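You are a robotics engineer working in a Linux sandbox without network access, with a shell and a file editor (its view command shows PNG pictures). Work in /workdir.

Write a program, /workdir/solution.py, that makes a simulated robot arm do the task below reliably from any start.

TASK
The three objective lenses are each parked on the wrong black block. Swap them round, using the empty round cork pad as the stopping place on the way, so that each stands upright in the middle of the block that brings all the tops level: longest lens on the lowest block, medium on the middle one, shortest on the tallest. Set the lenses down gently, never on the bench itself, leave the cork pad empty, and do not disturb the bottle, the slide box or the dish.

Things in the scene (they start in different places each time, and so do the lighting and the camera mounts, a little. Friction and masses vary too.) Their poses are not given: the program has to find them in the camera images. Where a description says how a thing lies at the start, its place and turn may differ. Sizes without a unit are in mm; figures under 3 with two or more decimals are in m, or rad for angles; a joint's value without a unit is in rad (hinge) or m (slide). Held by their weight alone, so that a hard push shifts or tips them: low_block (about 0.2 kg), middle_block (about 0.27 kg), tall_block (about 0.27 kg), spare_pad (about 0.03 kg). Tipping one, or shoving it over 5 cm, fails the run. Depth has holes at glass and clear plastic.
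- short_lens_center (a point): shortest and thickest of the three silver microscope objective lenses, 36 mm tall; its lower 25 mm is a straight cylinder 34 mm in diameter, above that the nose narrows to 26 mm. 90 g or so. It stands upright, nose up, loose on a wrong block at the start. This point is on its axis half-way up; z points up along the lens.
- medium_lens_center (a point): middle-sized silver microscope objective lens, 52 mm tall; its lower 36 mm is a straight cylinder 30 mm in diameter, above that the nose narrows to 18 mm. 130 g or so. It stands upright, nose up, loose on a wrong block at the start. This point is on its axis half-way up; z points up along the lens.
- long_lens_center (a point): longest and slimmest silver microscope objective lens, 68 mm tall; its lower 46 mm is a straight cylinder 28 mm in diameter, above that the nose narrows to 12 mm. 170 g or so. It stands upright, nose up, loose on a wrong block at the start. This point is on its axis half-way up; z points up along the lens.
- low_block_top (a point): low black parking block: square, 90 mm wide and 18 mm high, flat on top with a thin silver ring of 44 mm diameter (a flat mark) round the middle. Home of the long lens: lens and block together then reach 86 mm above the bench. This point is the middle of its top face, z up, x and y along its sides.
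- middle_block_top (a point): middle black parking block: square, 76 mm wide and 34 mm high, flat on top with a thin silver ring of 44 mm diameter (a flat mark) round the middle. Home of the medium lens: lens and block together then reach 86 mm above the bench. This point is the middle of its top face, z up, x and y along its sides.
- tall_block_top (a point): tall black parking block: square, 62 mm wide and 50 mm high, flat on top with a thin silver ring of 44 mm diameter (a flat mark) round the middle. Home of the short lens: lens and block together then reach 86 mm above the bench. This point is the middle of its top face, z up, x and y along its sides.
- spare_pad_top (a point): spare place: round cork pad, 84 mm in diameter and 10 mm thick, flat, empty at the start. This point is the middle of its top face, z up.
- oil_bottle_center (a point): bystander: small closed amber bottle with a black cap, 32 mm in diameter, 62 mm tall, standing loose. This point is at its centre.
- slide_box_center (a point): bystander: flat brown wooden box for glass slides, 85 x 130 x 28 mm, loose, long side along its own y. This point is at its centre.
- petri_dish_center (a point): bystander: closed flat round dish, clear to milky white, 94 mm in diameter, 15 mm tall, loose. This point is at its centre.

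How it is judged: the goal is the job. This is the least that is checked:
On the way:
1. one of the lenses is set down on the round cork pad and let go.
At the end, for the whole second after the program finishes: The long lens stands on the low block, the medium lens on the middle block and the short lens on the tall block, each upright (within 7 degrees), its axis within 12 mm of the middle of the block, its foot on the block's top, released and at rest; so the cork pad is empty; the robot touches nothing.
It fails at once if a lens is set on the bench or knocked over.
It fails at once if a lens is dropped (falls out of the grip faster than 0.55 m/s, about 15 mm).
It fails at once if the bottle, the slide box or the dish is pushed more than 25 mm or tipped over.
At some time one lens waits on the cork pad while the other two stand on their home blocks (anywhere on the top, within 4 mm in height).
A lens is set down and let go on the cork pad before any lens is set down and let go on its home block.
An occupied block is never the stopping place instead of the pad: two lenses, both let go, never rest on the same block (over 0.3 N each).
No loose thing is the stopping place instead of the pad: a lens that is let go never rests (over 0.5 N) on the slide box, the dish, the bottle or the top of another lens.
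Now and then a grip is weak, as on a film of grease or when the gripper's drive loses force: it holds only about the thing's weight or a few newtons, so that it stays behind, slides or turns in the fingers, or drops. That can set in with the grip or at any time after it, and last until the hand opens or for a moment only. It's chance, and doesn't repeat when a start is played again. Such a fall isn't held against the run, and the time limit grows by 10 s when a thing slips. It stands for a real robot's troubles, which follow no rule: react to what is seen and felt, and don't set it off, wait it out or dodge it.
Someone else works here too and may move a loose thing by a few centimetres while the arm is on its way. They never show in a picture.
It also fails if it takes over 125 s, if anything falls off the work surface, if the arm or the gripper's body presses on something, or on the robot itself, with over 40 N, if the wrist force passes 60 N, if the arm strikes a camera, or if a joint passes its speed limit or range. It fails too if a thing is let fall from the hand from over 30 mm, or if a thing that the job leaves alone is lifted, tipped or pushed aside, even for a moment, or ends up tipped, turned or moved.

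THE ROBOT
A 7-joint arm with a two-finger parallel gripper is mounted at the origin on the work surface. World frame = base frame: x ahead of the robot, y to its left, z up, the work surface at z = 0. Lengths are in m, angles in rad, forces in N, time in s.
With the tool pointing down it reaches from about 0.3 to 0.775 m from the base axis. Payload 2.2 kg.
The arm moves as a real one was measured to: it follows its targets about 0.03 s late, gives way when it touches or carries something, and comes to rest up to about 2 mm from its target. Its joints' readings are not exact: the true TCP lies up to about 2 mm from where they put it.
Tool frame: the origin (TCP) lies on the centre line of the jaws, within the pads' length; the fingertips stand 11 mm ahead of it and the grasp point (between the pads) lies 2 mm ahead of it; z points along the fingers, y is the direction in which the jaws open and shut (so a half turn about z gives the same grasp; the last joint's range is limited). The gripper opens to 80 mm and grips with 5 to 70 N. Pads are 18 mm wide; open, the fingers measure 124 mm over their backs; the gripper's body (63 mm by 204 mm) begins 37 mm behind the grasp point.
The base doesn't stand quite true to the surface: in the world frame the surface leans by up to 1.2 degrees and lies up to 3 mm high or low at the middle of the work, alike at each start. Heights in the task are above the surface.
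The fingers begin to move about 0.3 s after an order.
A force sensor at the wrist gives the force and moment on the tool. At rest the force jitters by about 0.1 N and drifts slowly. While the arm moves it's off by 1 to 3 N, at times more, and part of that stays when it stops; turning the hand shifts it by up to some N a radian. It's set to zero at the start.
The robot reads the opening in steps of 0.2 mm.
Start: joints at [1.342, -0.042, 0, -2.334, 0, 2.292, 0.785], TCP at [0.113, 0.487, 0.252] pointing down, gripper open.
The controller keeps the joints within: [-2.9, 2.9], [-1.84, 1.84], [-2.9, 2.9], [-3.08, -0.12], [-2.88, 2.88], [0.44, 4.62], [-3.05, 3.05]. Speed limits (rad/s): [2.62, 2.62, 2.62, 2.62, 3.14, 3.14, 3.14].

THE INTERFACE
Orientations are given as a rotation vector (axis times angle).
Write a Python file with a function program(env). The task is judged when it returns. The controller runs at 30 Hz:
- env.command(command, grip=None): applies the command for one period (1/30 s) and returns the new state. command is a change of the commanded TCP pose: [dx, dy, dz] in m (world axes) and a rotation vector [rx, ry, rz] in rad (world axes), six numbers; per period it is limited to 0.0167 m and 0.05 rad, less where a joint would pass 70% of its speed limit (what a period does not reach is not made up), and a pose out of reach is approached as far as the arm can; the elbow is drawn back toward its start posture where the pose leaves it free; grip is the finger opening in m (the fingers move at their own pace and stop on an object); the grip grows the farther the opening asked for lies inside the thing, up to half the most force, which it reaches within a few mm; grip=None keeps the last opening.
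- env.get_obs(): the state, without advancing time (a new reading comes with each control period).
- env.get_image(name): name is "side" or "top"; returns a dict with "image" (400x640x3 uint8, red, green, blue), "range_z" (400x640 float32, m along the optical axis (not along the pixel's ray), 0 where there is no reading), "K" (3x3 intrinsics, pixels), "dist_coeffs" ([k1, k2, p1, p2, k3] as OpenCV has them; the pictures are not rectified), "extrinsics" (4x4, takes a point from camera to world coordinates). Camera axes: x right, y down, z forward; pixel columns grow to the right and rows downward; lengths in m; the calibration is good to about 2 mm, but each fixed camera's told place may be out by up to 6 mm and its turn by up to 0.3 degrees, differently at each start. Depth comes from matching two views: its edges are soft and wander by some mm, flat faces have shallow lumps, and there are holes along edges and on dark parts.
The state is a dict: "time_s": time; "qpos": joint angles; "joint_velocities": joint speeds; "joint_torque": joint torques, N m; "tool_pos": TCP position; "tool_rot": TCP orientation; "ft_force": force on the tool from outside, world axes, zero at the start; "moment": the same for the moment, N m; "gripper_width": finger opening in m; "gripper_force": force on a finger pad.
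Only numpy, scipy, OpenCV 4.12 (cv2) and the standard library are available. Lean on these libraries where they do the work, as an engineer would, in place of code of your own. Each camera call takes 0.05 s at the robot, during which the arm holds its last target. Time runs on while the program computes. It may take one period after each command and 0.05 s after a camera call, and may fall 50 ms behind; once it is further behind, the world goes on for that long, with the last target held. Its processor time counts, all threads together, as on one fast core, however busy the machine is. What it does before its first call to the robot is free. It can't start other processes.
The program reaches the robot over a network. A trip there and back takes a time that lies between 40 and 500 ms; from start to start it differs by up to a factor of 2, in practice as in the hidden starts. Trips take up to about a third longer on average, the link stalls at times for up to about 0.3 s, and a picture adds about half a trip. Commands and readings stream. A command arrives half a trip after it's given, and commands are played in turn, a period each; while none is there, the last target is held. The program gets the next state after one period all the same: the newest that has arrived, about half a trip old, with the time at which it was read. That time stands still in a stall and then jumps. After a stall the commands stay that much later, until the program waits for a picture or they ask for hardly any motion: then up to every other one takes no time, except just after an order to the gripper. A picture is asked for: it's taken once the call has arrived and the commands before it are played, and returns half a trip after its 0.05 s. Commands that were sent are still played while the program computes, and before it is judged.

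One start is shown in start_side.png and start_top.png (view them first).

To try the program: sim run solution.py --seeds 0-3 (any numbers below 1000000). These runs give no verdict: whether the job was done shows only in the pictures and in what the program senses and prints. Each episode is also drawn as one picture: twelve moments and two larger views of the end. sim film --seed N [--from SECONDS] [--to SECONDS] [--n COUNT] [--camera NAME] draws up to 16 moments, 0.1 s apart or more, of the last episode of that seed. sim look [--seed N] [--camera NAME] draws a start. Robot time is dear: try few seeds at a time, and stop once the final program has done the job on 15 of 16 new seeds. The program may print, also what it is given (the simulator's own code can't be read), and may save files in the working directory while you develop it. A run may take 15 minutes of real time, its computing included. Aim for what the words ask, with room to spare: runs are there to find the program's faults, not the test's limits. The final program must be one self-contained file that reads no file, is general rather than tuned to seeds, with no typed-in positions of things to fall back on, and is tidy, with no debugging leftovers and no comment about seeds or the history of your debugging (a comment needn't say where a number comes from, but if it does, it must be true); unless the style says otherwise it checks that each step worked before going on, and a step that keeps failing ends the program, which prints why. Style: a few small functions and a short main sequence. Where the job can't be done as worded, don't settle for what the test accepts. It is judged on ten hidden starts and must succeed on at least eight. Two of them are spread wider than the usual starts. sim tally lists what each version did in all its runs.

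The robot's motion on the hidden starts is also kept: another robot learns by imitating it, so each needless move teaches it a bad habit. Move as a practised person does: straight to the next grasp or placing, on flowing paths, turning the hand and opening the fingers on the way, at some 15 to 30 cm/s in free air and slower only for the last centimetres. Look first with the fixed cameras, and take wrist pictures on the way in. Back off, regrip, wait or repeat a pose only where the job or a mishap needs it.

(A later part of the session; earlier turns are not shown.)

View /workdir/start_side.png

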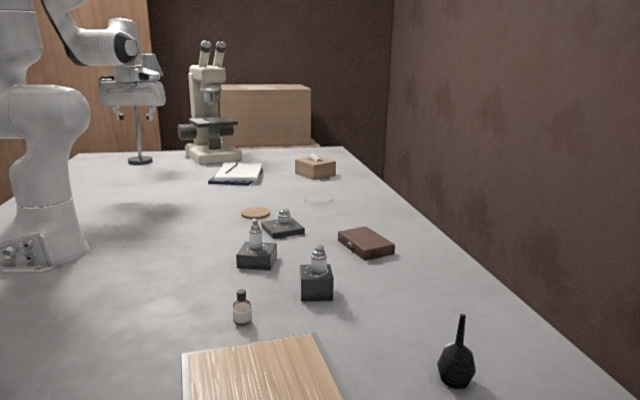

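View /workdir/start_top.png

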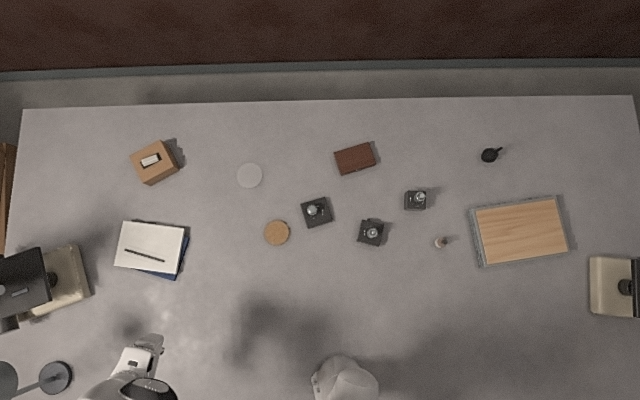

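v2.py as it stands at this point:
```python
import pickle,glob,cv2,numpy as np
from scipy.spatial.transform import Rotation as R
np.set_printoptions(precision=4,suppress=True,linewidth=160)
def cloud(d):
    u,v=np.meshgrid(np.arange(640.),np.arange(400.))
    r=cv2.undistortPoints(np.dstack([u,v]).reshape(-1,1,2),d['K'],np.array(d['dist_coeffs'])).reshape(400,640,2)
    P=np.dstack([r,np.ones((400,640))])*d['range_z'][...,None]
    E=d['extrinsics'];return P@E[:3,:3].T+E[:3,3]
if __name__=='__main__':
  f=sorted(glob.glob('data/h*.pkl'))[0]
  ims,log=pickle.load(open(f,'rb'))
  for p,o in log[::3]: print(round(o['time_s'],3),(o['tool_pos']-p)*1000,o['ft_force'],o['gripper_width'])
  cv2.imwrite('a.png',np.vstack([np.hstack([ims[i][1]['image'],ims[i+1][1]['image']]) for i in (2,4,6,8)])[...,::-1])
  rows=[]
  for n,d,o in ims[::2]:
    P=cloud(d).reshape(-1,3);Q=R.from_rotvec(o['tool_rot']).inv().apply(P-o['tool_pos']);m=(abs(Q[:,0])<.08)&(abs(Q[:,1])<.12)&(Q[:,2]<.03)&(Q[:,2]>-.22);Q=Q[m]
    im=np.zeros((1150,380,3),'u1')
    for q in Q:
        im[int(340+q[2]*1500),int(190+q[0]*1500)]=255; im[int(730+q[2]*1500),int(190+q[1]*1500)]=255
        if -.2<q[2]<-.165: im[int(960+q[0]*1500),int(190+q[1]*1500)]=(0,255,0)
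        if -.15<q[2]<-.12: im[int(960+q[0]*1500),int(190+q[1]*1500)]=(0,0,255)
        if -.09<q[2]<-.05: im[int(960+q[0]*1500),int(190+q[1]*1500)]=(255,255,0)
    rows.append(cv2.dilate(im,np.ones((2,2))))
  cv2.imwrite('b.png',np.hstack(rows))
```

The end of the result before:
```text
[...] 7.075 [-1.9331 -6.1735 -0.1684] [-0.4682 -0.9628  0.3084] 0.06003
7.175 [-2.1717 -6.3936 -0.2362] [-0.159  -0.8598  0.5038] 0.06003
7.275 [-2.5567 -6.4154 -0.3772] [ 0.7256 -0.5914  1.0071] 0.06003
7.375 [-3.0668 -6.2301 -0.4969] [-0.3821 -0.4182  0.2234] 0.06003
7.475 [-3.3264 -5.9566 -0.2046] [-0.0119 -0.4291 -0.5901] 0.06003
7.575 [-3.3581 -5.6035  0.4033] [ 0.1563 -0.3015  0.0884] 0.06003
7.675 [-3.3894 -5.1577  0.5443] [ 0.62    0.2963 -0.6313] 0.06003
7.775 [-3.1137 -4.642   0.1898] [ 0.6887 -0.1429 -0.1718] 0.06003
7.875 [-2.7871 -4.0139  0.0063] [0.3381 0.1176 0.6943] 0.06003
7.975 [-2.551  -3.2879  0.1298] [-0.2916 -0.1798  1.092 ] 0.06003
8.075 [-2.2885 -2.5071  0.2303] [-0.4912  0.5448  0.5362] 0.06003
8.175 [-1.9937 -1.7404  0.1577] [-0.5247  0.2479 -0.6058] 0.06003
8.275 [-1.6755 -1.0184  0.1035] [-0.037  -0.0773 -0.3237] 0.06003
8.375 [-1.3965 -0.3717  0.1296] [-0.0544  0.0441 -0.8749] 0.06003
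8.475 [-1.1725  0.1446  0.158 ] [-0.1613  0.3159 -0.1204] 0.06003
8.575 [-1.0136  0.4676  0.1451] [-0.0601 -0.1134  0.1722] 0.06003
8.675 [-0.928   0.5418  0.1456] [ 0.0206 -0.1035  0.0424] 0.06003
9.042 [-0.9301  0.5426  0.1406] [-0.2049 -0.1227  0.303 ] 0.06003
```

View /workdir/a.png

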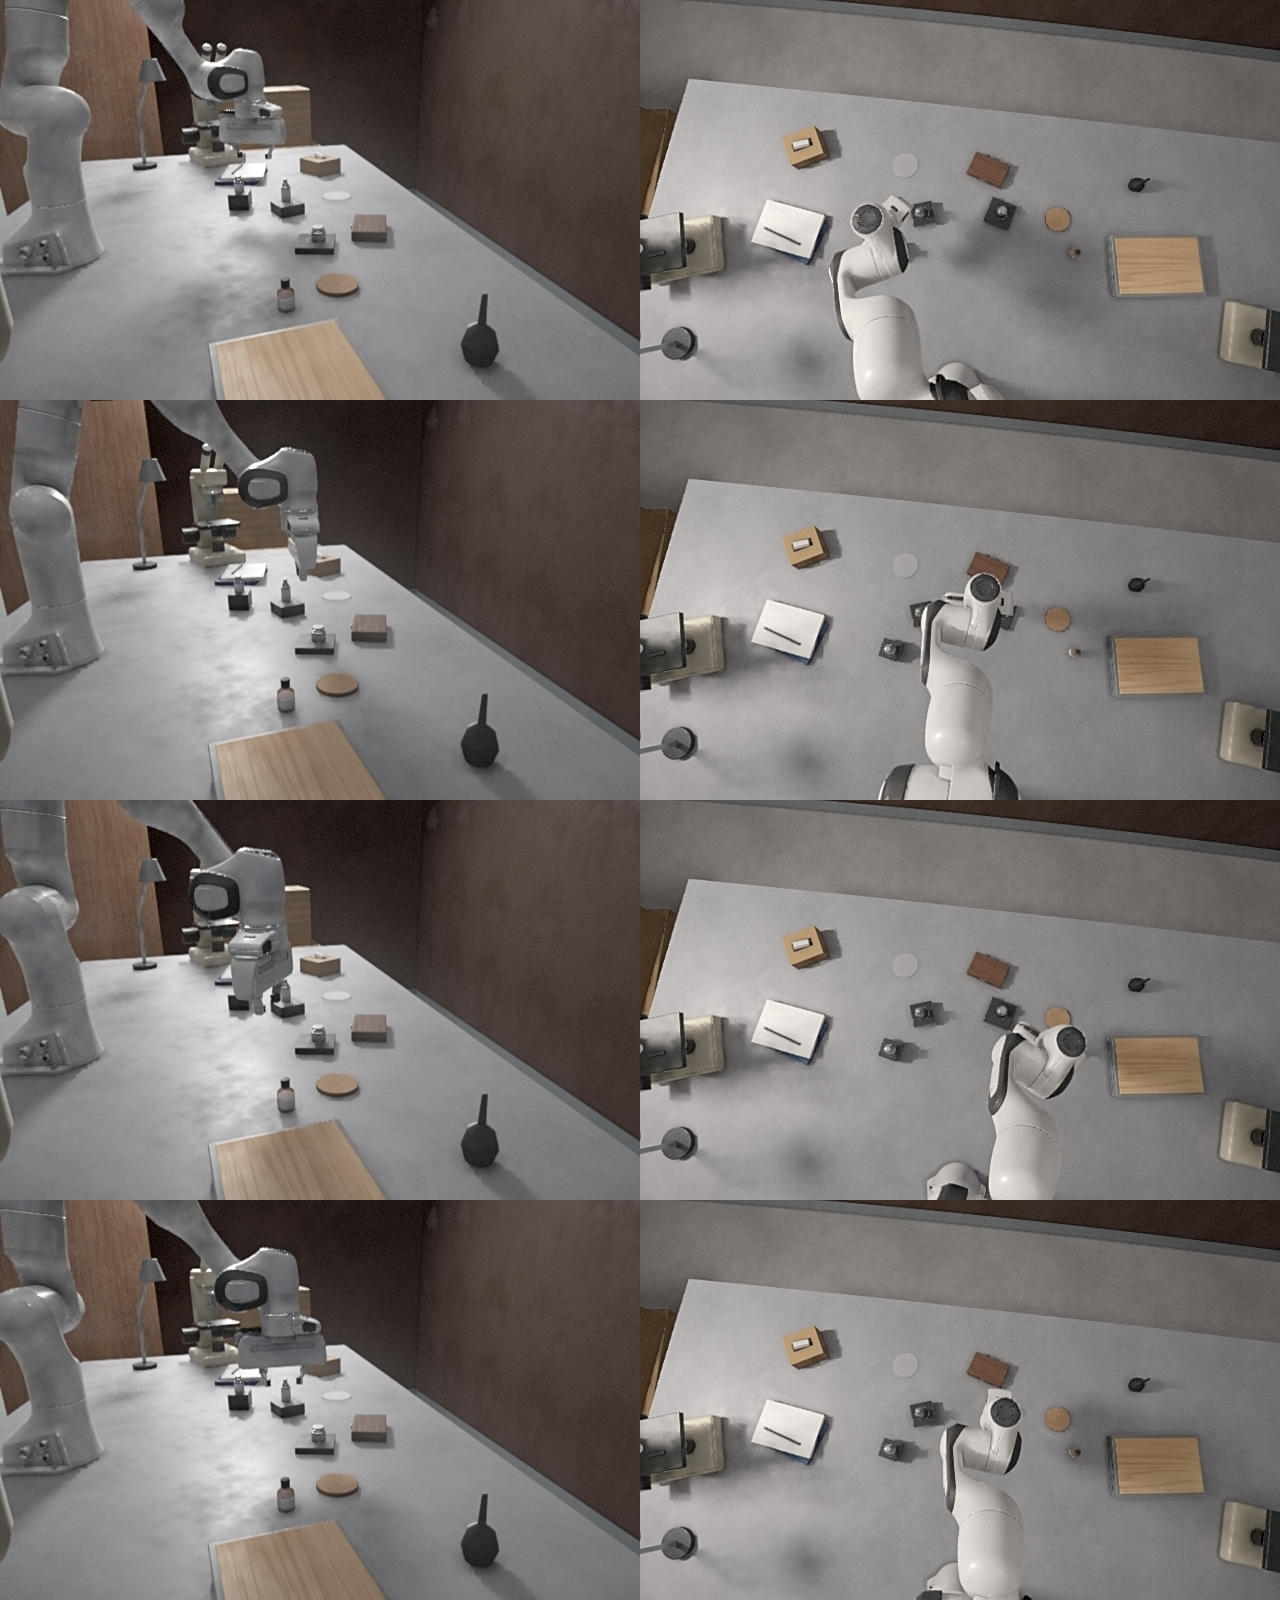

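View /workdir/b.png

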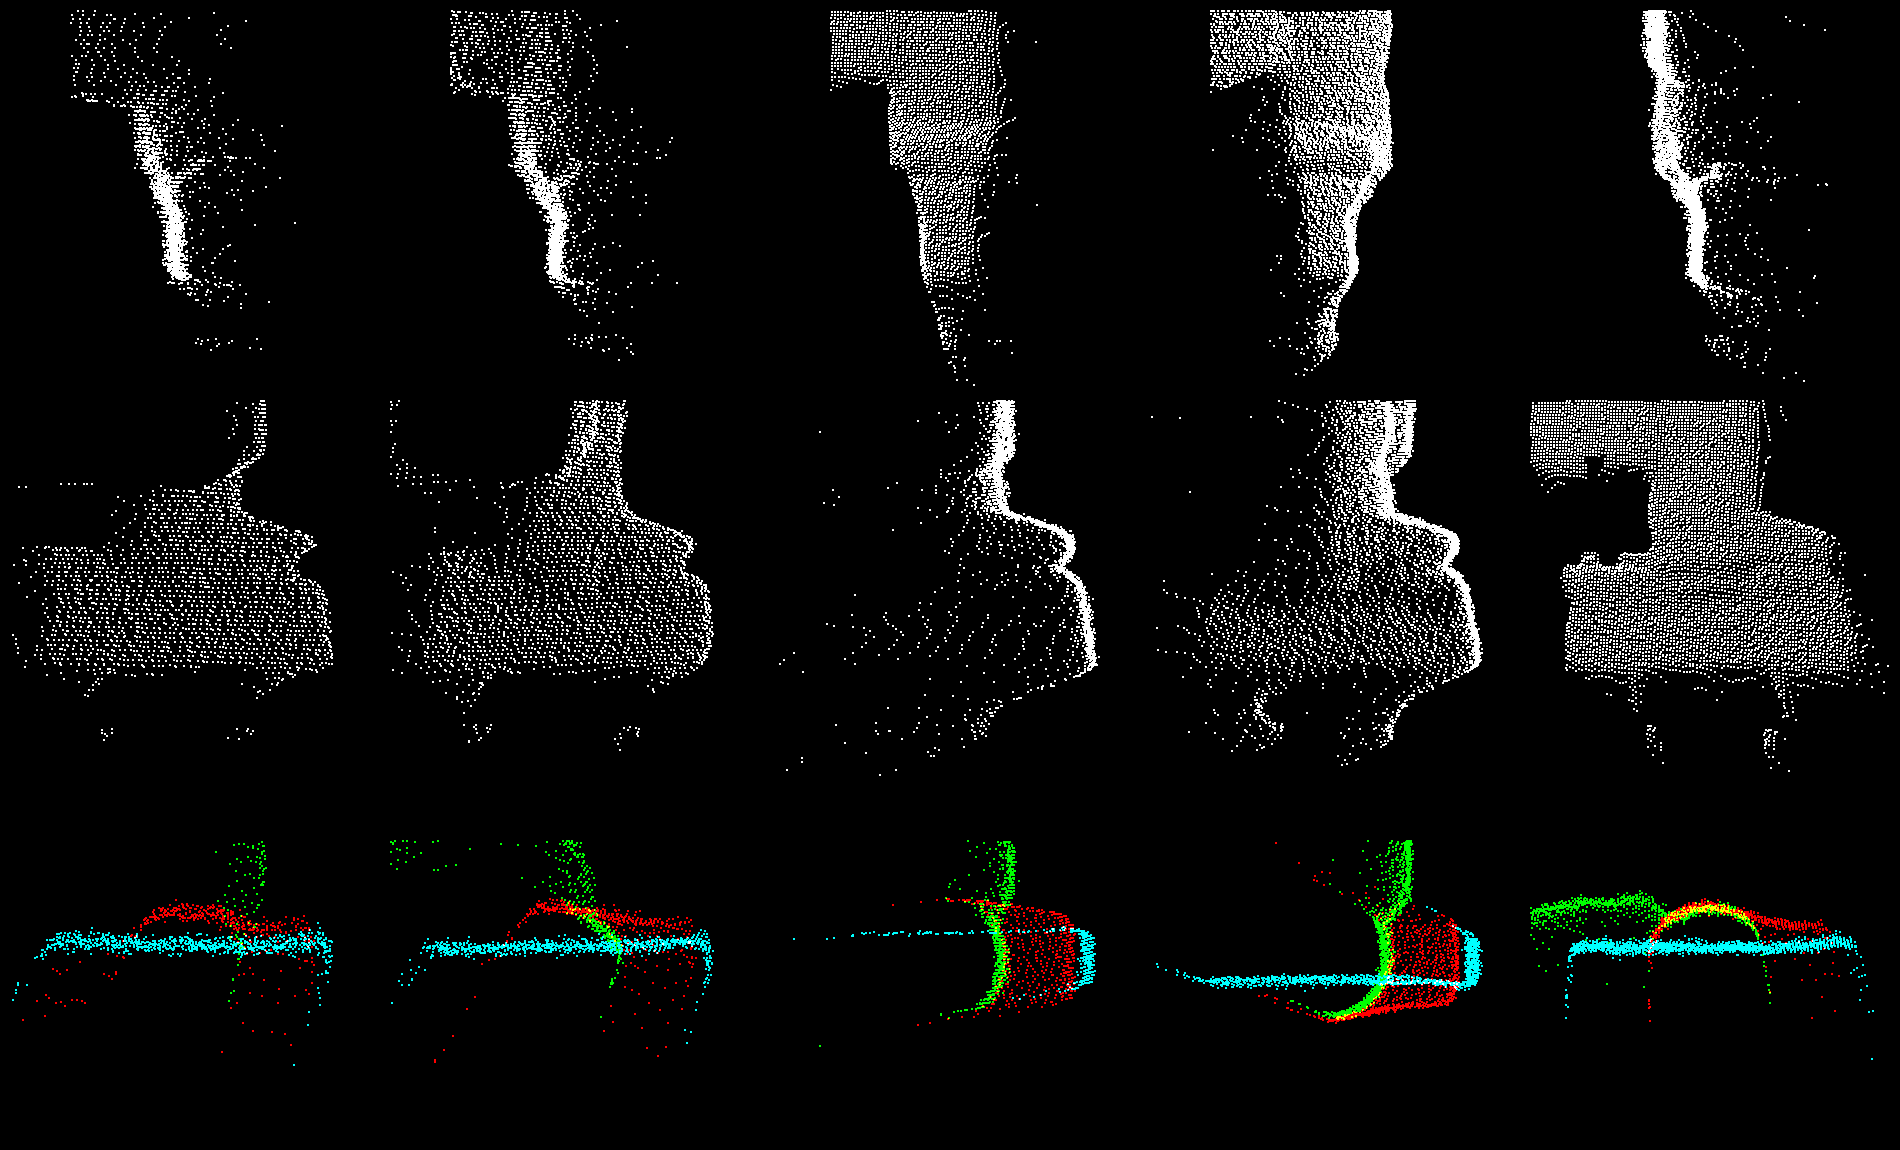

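```bash
cd /workdir; ls . data; cat > v3.py <<'E'
from v2 import *
from scipy.optimize import least_squares
tiles=[];prof=np.zeros((700,1200,3),'u1')
for fi,f in enumerate(sorted(glob.glob('data/h*.pkl'))):
  ims,log=pickle.load(open(f,'rb'));print(f);row=[]
  for n,d,o in ims:
    P=cloud(d);ok=d['range_z']>0
    m=ok&(P[...,0]>.3)&(P[...,0]<.75)&(abs(P[...,1])<.4)&(abs(P[...,2])<.03)
    q=P[m];A=np.c_[q[:,0]-.5,q[:,1],np.ones(len(q))];w=np.ones(len(q),bool)
    for t in(.01,.005,.005,.005):
        c=np.linalg.lstsq(A[w],q[w,2],rcond=None)[0];r=q[:,2]-A@c;w=abs(r)<t
    ax=-R.from_rotvec(o['tool_rot']).as_matrix()[:,2];Q=P[ok]-o['tool_pos'];h=Q@ax;xy=(Q-h[:,None]*ax)[:,:2];rr=np.hypot(*xy.T)
    out=o['tool_pos'][:2]/np.hypot(*o['tool_pos'][:2])
    if n=='side':
        s=''
        tc=d['extrinsics'][:2,3]-o['tool_pos'][:2];tc/=np.hypot(*tc)
        for a,b in((.145,.165),(.18,.22),(.22,.27)):
            m=(h>a)&(h<b)&(rr<.06)&(xy@tc>.012)&((xy@out>-.012)|(a<.15))
            r=least_squares(lambda p:np.hypot(*(xy[m]-p[:2]).T)-p[2],[0,0,.043],loss='soft_l1',f_scale=.001)
            r2=least_squares(lambda p:np.hypot(*(xy[m]-p[:2]).T)-.043,[0,0],loss='soft_l1',f_scale=.001)
            s+=f' {m.sum()} {(r.x*1000).round(1)} {(r2.x*1000).round(1)} |'
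        print(n,c,s)
    else:
        m=(h>.27)&(h<.33)&(rr<.02);top=np.median(h[m]);m=(h>top-.012)&(h<top+.01)&(rr<.06)
        print(n,c,round(top*1000,1),round((top-c[2])*1000,1),xy[m].mean(0)*1000,m.sum())
        u,v=np.argwhere(ok)[m].mean(0).astype(int) if m.any() else (200,200)
        u=min(u,369);row.append(cv2.resize(d['image'][u-30:u+30,v-30:v+30,::-1],None,fx=4,fy=4,interpolation=cv2.INTER_CUBIC))
    if o['tool_pos'][0]>.49:
        for a,b in zip((xy@out)[rr<.1],h[rr<.1]):
            if 0<b<.34: prof[int(690-b*2000),int(fi*400+200+a*1990)]=(0,255,0) if n=='side' else (0,100,255)
  tiles.append(np.hstack(row))
cv2.imwrite('a.png',np.vstack(tiles+[cv2.dilate(prof,np.ones((2,2)))]))
E
python3 v3.py 2>&1 | grep -v -i warn
```

View /workdir/a.png

```text
.:
a.png
b.png
data
grab.py
grab2.py
pics
start_side.png
start_top.png
v.py
v2.py

data:
g0_8101.pkl
g1_7190.pkl
g2_9687.pkl
g3_9086.pkl
g4_5975.pkl
g5_2770.pkl
h1367.pkl
h2832.pkl
h3437.pkl
  return _methods._mean(a, axis=axis, dtype=dtype,
  ret = ret.dtype.type(ret / rcount)
  print(n,c,round(top*1000,1),round((top-c[2])*1000,1),xy[m].mean(0)*1000,m.sum())
  ret = um.true_divide(
data/h1367.pkl
side [ 0.003  -0.014  -0.0032]  142 [-3.8  0.5 37.1] [-5.2  7.1] | 4 [ 32.8 -12.3   4.1] [-10.1 -16.3] | 14 [-78282.5   8850.   78811.3] [-13.7  -8.3] |
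top [ 0.0079 -0.0143 -0.0016] 282.8 284.4 [  2.3498 -16.4812] 1449
side [ 0.0013 -0.0143 -0.0031]  206 [-3.8 17.1 50.2] [-3.7  9. ] | 146 [ 8.  -7.  23.4] [-2.5 10.6] | 188 [ 11.  -13.1  18.4] [-2.3  9.3] |
top [ 0.0088 -0.0146 -0.0016] 283.7 285.3 [-9.3727 -9.444 ] 937
side [ 0.0023 -0.0142 -0.0031]  308 [-1.2  6.9 43.2] [-1.2  6.7] | 337 [ 0.9 -1.1 35.5] [-1.5  6.5] | 414 [-0.8  3.8 38.4] [-2.3  8.4] |
top [ 0.0073 -0.0136 -0.0014] 285.1 286.5 [-12.5823   1.4281] 831
side [ 0.0023 -0.0148 -0.0033]  484 [-1.4  1.1 40.7] [-1.3  3.8] | 770 [-1.2  4.9 43.2] [-1.1  4.6] | 987 [-1.3  3.8 40.3] [-1.7  6.7] |
top [ 0.0092 -0.0131 -0.0015] 284.4 285.9 [-8.9195  7.1558] 933
side [ 0.003  -0.015  -0.0034]  316 [-1.5  6.3 41.6] [-1.3  7.8] | 410 [ 1.1  2.7 38.5] [0.1 7.3] | 528 [ 0.5  0.8 35.3] [-1.2  8.8] |
top [ 0.0078 -0.0145 -0.0015] 284.3 285.8 [-11.4188   2.9575] 927
data/h2832.pkl
side [ 0.0087 -0.0138 -0.0003]  158 [ 2.  10.8 46.8] [3.2 6.6] | 7 [-39689.7  -3700.4  39901.3] [ -1.8 -16.4] | 21 [12.7 -4.3 25. ] [-4.4  1.7] |
top [ 0.0052 -0.0163  0.004 ] nan nan [nan nan] 0
side [ 0.0093 -0.014  -0.0004]  193 [ 3.1  2.5 40.4] [3.  5.5] | 163 [ 4.2  3.9 41.3] [3.2 5.3] | 208 [-0.8  8.7 43.5] [-0.5  8.3] |
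top [ 0.0049 -0.0156  0.004 ] 287.5 283.6 [-10.0276  -8.4494] 908
side [ 0.0082 -0.0142 -0.0004]  312 [ 2.1 -1.9 38.2] [2.8 3.5] | 366 [ 3.8  3.8 41.9] [3.6 4.9] | 466 [ 3.4  1.  37.2] [2.1 6.9] |
top [ 0.0051 -0.0159  0.0041] 288.2 284.1 [-14.6641   3.1322] 900
side [ 0.0094 -0.0145 -0.0003]  501 [ 2.4  1.3 41.9] [2.4 2.5] | 782 [ 2.3 -0.4 39.1] [2. 4.] | 1059 [ 2.3  1.1 39.6] [1.9 4.8] |
top [ 0.0058 -0.0157  0.0038] 288.9 285.1 [-9.1287  9.5675] 942
side [ 0.0078 -0.0142 -0.0004]  328 [ 3.2  3.4 41.5] [3.4 5.1] | 432 [ 0.9  1.3 39.4] [-0.2  5. ] | 592 [ 4.   2.7 38.9] [3.1 7.1] |
top [ 0.0045 -0.0161  0.0039] 288.5 284.6 [-11.8413   3.4416] 920
data/h3437.pkl
side [ 0.0024 -0.0168 -0.0027]  130 [ -1.3 -11.1  38.6] [-3.5 -6.5] | 5 [ 44.4 -16.5   6.3] [  3.3 -35.7] | 11 [-20725.2  -5248.3  21411.4] [ -5.2 -22.7] |
top [ 0.004  -0.015   0.0031] nan nan [nan nan] 0
side [ 0.0004 -0.0164 -0.0027]  193 [ -1.5 -12.3  38.8] [-1.6 -7.5] | 118 [  3.4 -14.7  31.3] [-5.6 -6.5] | 174 [ 11.6 -17.9  23.4] [-0.4 -1.2] |
top [ 0.0046 -0.0154  0.003 ] 288.6 285.5 [ -8.5902 -11.6286] 960
side [ 0.0019 -0.0173 -0.0029]  315 [-0.7 -7.7 42.1] [-0.5 -6.6] | 361 [-0.6 -8.9 40.3] [-1.7 -6.3] | 471 [  4.1 -14.3  33.3] [ 1.2 -4.2] |
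top [ 0.0036 -0.0146  0.0032] 289.1 285.9 [-12.4556  -1.5136] 867
side [ 0.0009 -0.0179 -0.0029]  514 [ 0.3 -9.7 41.2] [ 0.4 -7.5] | 865 [-0.  -5.2 44.5] [ 0.1 -6.8] | 1147 [-0.8 -7.2 40.4] [-1.1 -4.3] |
top [ 0.0037 -0.0148  0.0031] 289.6 286.5 [-11.4175   3.8362] 926
side [ 0.001  -0.0169 -0.0028]  338 [  0.3 -10.7  38.6] [ 0.8 -5.6] | 461 [-1.  -6.6 41.7] [-1.4 -5.3] | 617 [ 1.7 -6.8 39.1] [ 0.7 -2.8] |
top [ 0.0029 -0.0148  0.0033] 289.0 285.8 [-11.3486  -1.1953] 904
```

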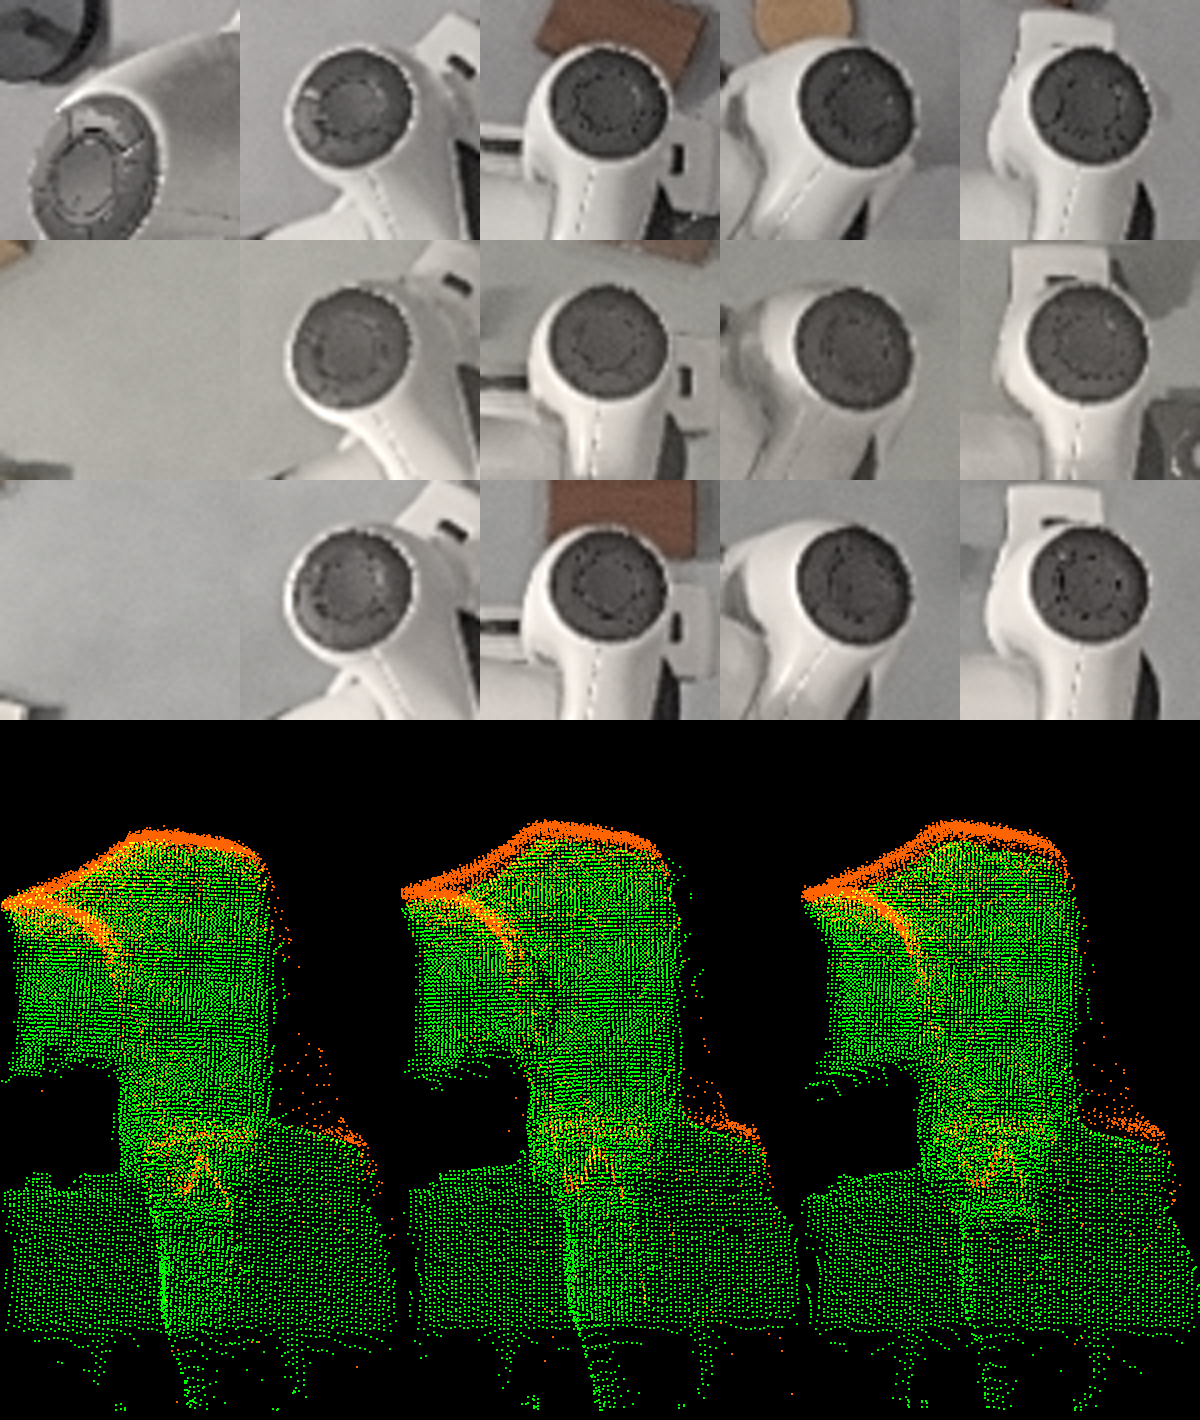

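```bash
cd /workdir; cat > p1.py <<'E'
import pickle,glob,cv2,numpy as np,time
from scipy.spatial.transform import Rotation as R
from scipy.optimize import least_squares
np.set_printoptions(precision=1,suppress=True,linewidth=170)
class Cam:
    def __init__(s,d):
        u,v=np.meshgrid(np.arange(640.),np.arange(400.))
        r=cv2.undistortPoints(np.dstack([u,v]).reshape(-1,1,2),d['K'],np.array(d['dist_coeffs'])).reshape(-1,2)
        E=d['extrinsics'];s.rays=np.c_[r,np.ones(len(r))]@E[:3,:3].T;s.eye=E[:3,3].copy()
        s.see(d);q=s.p[(abs(s.p[:,2])<.03)][::5];A=np.c_[q[:,:2],np.ones(len(q))];w=np.ones(len(q),bool)
        for t in(.01,.006,.005,.005):
            c=np.linalg.lstsq(A[w],q[w,2],rcond=None)[0];w=abs(q[:,2]-A@c)<t
        s.plane=c;s.rays[:,2]-=s.rays[:,:2]@c[:2];s.eye[2]-=s.eye[:2]@c[:2]+c[2];s.see(d)
    def see(s,d):
        z=d['range_z'].ravel();p=s.eye+s.rays*z[:,None];r=np.hypot(p[:,0],p[:,1]);m=(z>0)&(r>.22)&(r<.85)&(p[:,0]>.1)&(p[:,2]>-.03)
        s.p=p[m];s.rgb=d['image'].reshape(-1,3)[m].astype(float)
def fit(cam,xy,w,base,H,top,yaws,reach=.04,G=.001):
    n=int((reach+w*.75)/G);p=cam.p[(abs(cam.p[:,:2]-xy)<n*G+.15).all(1)]
    pos=p[(p[:,2]>base+H/2)&(p[:,2]<base+top+.006)];neg=p[p[:,2]<=base+H/2]
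    cr=neg+(cam.eye-neg)*((base+H-neg[:,2])/(cam.eye[2]-neg[:,2]))[:,None]
    def hist(q):
        i=np.rint((q[:,:2]-xy)/G).astype(int)+n;i=i[((i>=0)&(i<=2*n)).all(1)]
        return cv2.GaussianBlur(np.bincount(i[:,0]*(2*n+1)+i[:,1],minlength=(2*n+1)**2).reshape(2*n+1,-1).astype('f4'),(0,0),2.5)
    v=hist(pos)-np.maximum(hist(neg),hist(cr));k=int(w*.75/G);X,Y=np.mgrid[-k:k+1,-k:k+1]*G;best=None
    for a in yaws:
        d=np.hypot(X,Y) if a is None else np.maximum(abs(X*np.cos(a)+Y*np.sin(a)),abs(Y*np.cos(a)-X*np.sin(a)))
        sc=cv2.matchTemplate(v,np.clip((w/2-d)/G+.5,0,1).astype('f4'),cv2.TM_CCORR)
        i=np.unravel_index(sc.argmax(),sc.shape)
        if best is None or sc[i]>best[0]: best=(sc[i],xy+(np.array(i)-(n-k))*G,a)
    return best
S={'low':(.09,.018),'mid':(.076,.034),'tall':(.062,.05),'pad':(.084,.01)}
L={'low':(.034,.025,.036),'tall':(.03,.036,.052),'mid':(.028,.046,.068)}
def coarse(cam,n):
    w,H=S[n];c=cam.rgb/np.median(cam.rgb,0);red=(c[:,0]-c[:,2])/(c.max(1)+.01)
    col=red>.25 if n=='pad' else (red<.18)&(c.mean(1)<.7)
    q=cam.p[col&(abs(cam.p[:,2]-H)<.006)]
    from scipy.spatial import cKDTree
    t=cKDTree(q[:,:2]);k=t.query_ball_point(q[:,:2],w*.6,return_length=True);return q[t.query_ball_point(q[k.argmax(),:2],w*.8),:2].mean(0),k.max()
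def proj(d,cam,P):
    P=np.array(P,float);P[:,2]+=P[:,:2]@cam.plane[:2]+cam.plane[2];E=np.linalg.inv(d['extrinsics'])
    return cv2.projectPoints(P,cv2.Rodrigues(E[:3,:3])[0],E[:3,3],d['K'],np.array(d['dist_coeffs']))[0][:,0]
if __name__=='__main__':
  rows=[];D=[]
  for f in sorted(glob.glob('data/[gh]*.pkl')):
    a,b=pickle.load(open(f,'rb'));ims=b if 'a/g' in f else a
    d={i[0]:i[1] for i in ims[:2]};cams={n:Cam(d[n]) for n in d};row=[];dd=[];sc=[]
    for n,(w,H) in S.items():
        xy,k=coarse(cams['top'],n);t=fit(cams['top'],xy,w,0,H,H+(.07 if n!='pad' else 0),[None] if n=='pad' else np.radians(np.arange(0,90,5)))
        s=fit(cams['side'],t[1],w,0,H,H,[t[2]]);dd.append(s[1]-t[1]);sc+=[k,int(t[0]),int(s[0])]
        if n!='pad':
            lt=fit(cams['top'],t[1],L[n][0],H,*L[n][1:],[None]);ls=fit(cams['side'],t[1],L[n][0],H,*L[n][1:],[None]);dd.append(ls[1]-lt[1]);sc+=[(int(lt[0]),int(ls[0]))]
        for cn,b,l in(('top',t,lt),('side',s,ls)):
            c=proj(d[cn],cams[cn],[[*b[1],H]])[0].astype(int);hw=22 if cn=='top' else 44;z=110/hw
            im=cv2.resize(d[cn]['image'][c[1]-hw:c[1]+hw,c[0]-hw:c[0]+hw,::-1],(220,220),interpolation=cv2.INTER_CUBIC)
            def poly(xy,r,an,h,col): cv2.polylines(im,[((proj(d[cn],cams[cn],np.c_[xy[0]+r*np.cos(an),xy[1]+r*np.sin(an),an*0+h])-c+hw+.5)*z).astype(int)],True,col)
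            an=np.arange(0,6.28,.2)
            if n=='pad': poly(b[1],w/2,an,H,(0,255,0))
            else: poly(b[1],w*.707,b[2]+np.pi/4+np.arange(4)*np.pi/2,H,(0,255,0));poly(l[1],L[n][0]/2,an,H+L[n][1],(0,0,255))
            row.append(im)
    dd=np.array(dd)*1000;m=dd[[0,2,4]].mean(0);print(f,m,(dd-m).ravel());print('    ',[x if isinstance(x,tuple) else int(x) for x in sc]);D.append(dd-m);rows.append(np.hstack(row))
    if 'a/h' in f:
        for n,dx,o in ims[2:]:
            c=cams[n];c.see(dx);P=c.p.copy();P[:,2]+=P[:,:2]@c.plane[:2]+c.plane[2]
            ax=-R.from_rotvec(o['tool_rot']).as_matrix()[:,2];Q=P-o['tool_pos'];h=Q@ax;xy=(Q-h[:,None]*ax)[:,:2];rr=np.hypot(*xy.T)
            if n=='side':
                tc=c.eye[:2]-o['tool_pos'][:2];tc/=np.hypot(*tc);mm=(h>.145)&(h<.168)&(rr<.06)&(xy@tc>.012)
                so=least_squares(lambda p:np.hypot(*(xy[mm]-p[:2]).T)-.042,[0,0],loss='soft_l1',f_scale=.001).x*1000
            else:
                mm=(h>.265)&(h<.31)&(rr<.055);g=c.rgb[mm].mean(1);dark=g<(np.percentile(g,20)+np.percentile(g,95))/2
                to=xy[mm][dark].mean(0)*1000;print('   side',so,'top',to,'side-top',so-to,dark.sum())
  print(np.mean(D,0).ravel(),np.std(D,0).ravel(),sep='\n');cv2.imwrite('a.png',np.vstack(rows[:7]))
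E
python3 p1.py
```

View /workdir/a.png

```text
data/g0_8101.pkl [11. -7.] [ 1.  1. -1.  1.  0. -2. -2. -5. -1.  1.  0.  3. -4. -2.]
     [456, 564, 188, (55, 15), 266, 407, 296, (33, 30), 124, 263, 131, (45, 27), 346, 266, 440]
data/g1_7190.pkl [3.3 0.3] [-0.3  1.7 -6.3  0.7 -0.3 -1.3  1.7  2.7  0.7 -0.3  1.7 -0.3 -1.3 -3.3]
     [440, 539, 205, (55, 30), 250, 393, 403, (35, 41), 135, 271, 241, (35, 45), 357, 332, 238]
data/g2_9687.pkl [2.3 7. ] [-1.3 -2.   0.7 -2.   1.7  0.  -2.3  2.  -0.3  2.  -0.3  1.  -1.3 -6. ]
     [460, 576, 298, (57, 41), 281, 448, 368, (42, 43), 127, 233, 297, (31, 83), 401, 358, 163]
data/g3_9086.pkl [-3.7 -4.3] [-0.3  1.3 -0.3 -1.7 -0.3 -1.7 -0.3 29.3  0.7  0.3  1.7  1.3  0.7 -2.7]
     [428, 599, 252, (59, 35), 300, 403, 134, (27, 8), 146, 273, 392, (38, 65), 390, 358, 230]
data/g4_5975.pkl [  0.7 -10. ] [-1.7 -0.  -1.7  1.  -0.7 -1.   3.3 -2.   2.3  1.  -0.7  3.  -5.7 -1. ]
     [431, 598, 181, (66, 13), 244, 405, 229, (34, 41), 167, 268, 250, (22, 58), 388, 374, 170]
data/g5_2770.pkl [-3.3 -0.3] [ 1.3  2.3 -2.7  1.3  0.3  1.3  1.3  8.3 -1.7 -3.7  0.3  2.3  2.3 -0.7]
     [463, 590, 354, (49, 48), 227, 390, 206, (28, 16), 114, 272, 53, (40, 20), 412, 328, 349]
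data/h1367.pkl [-4.7  8.3] [ 1.7 -0.3  4.7  0.7 -0.3 -0.3  2.7  4.7 -1.3  0.7  4.7 -0.3  3.7 -1.3]
     [480, 617, 395, (58, 50), 297, 422, 156, (29, 14), 111, 289, 84, (50, 14), 382, 348, 568]
   side [-4.2  8.1] top [-2.4 -6.5] side-top [-1.8 14.6] 749
   side [-1.3  5.8] top [-5.5 -1.2] side-top [4.2 7. ] 660
   side [-1.3  2.9] top [-1.5  1.5] side-top [0.2 1.4] 672
   side [-1.4  6.8] top [-3.6 -0.7] side-top [2.2 7.5] 704
data/h2832.pkl [6.7 5.7] [-0.7 -2.7  0.3 -3.7  1.3  0.3  1.3 12.3 -0.7  2.3 -3.7 -0.7  3.3  4.3]
     [493, 608, 447, (65, 83), 226, 406, 144, (31, 12), 113, 265, 142, (45, 51), 331, 351, 59]
   side [2.5 4.3] top [-3.4 -7.8] side-top [ 5.9 12.2] 839
   side [2.9 2.7] top [-5.7  0.2] side-top [8.6 2.5] 690
   side [2.5 1.6] top [-3.2  3.4] side-top [ 5.7 -1.8] 729
   side [3.1 4.1] top [-3.2  1. ] side-top [6.4 3.1] 732
data/h3437.pkl [ 3.  -2.3] [-1.  -0.7  2.  -2.7  2.   0.3  2.   7.3 -1.   0.3 -2.   0.3  1.   1.3]
     [480, 629, 362, (71, 61), 253, 421, 171, (35, 18), 141, 260, 266, (42, 81), 423, 370, 187]
   side [-2.1 -8.5] top [-2.  -9.8] side-top [-0.2  1.3] 808
   side [-0.8 -7.5] top [-4.9 -4.3] side-top [ 4.1 -3.1] 688
   side [ 0.4 -8.5] top [-3.7 -2. ] side-top [ 4.1 -6.4] 677
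   side [ 0.5 -6.5] top [-3.4 -4.1] side-top [ 3.9 -2.5] 706
[-0.1  0.1 -0.5 -0.6  0.4 -0.5  0.9  6.6 -0.3  0.4  0.2  1.1 -0.1 -1.3]
[1.1 1.6 2.9 1.8 0.9 1.  1.9 9.4 1.2 1.6 2.2 1.4 3.  2.7]
```

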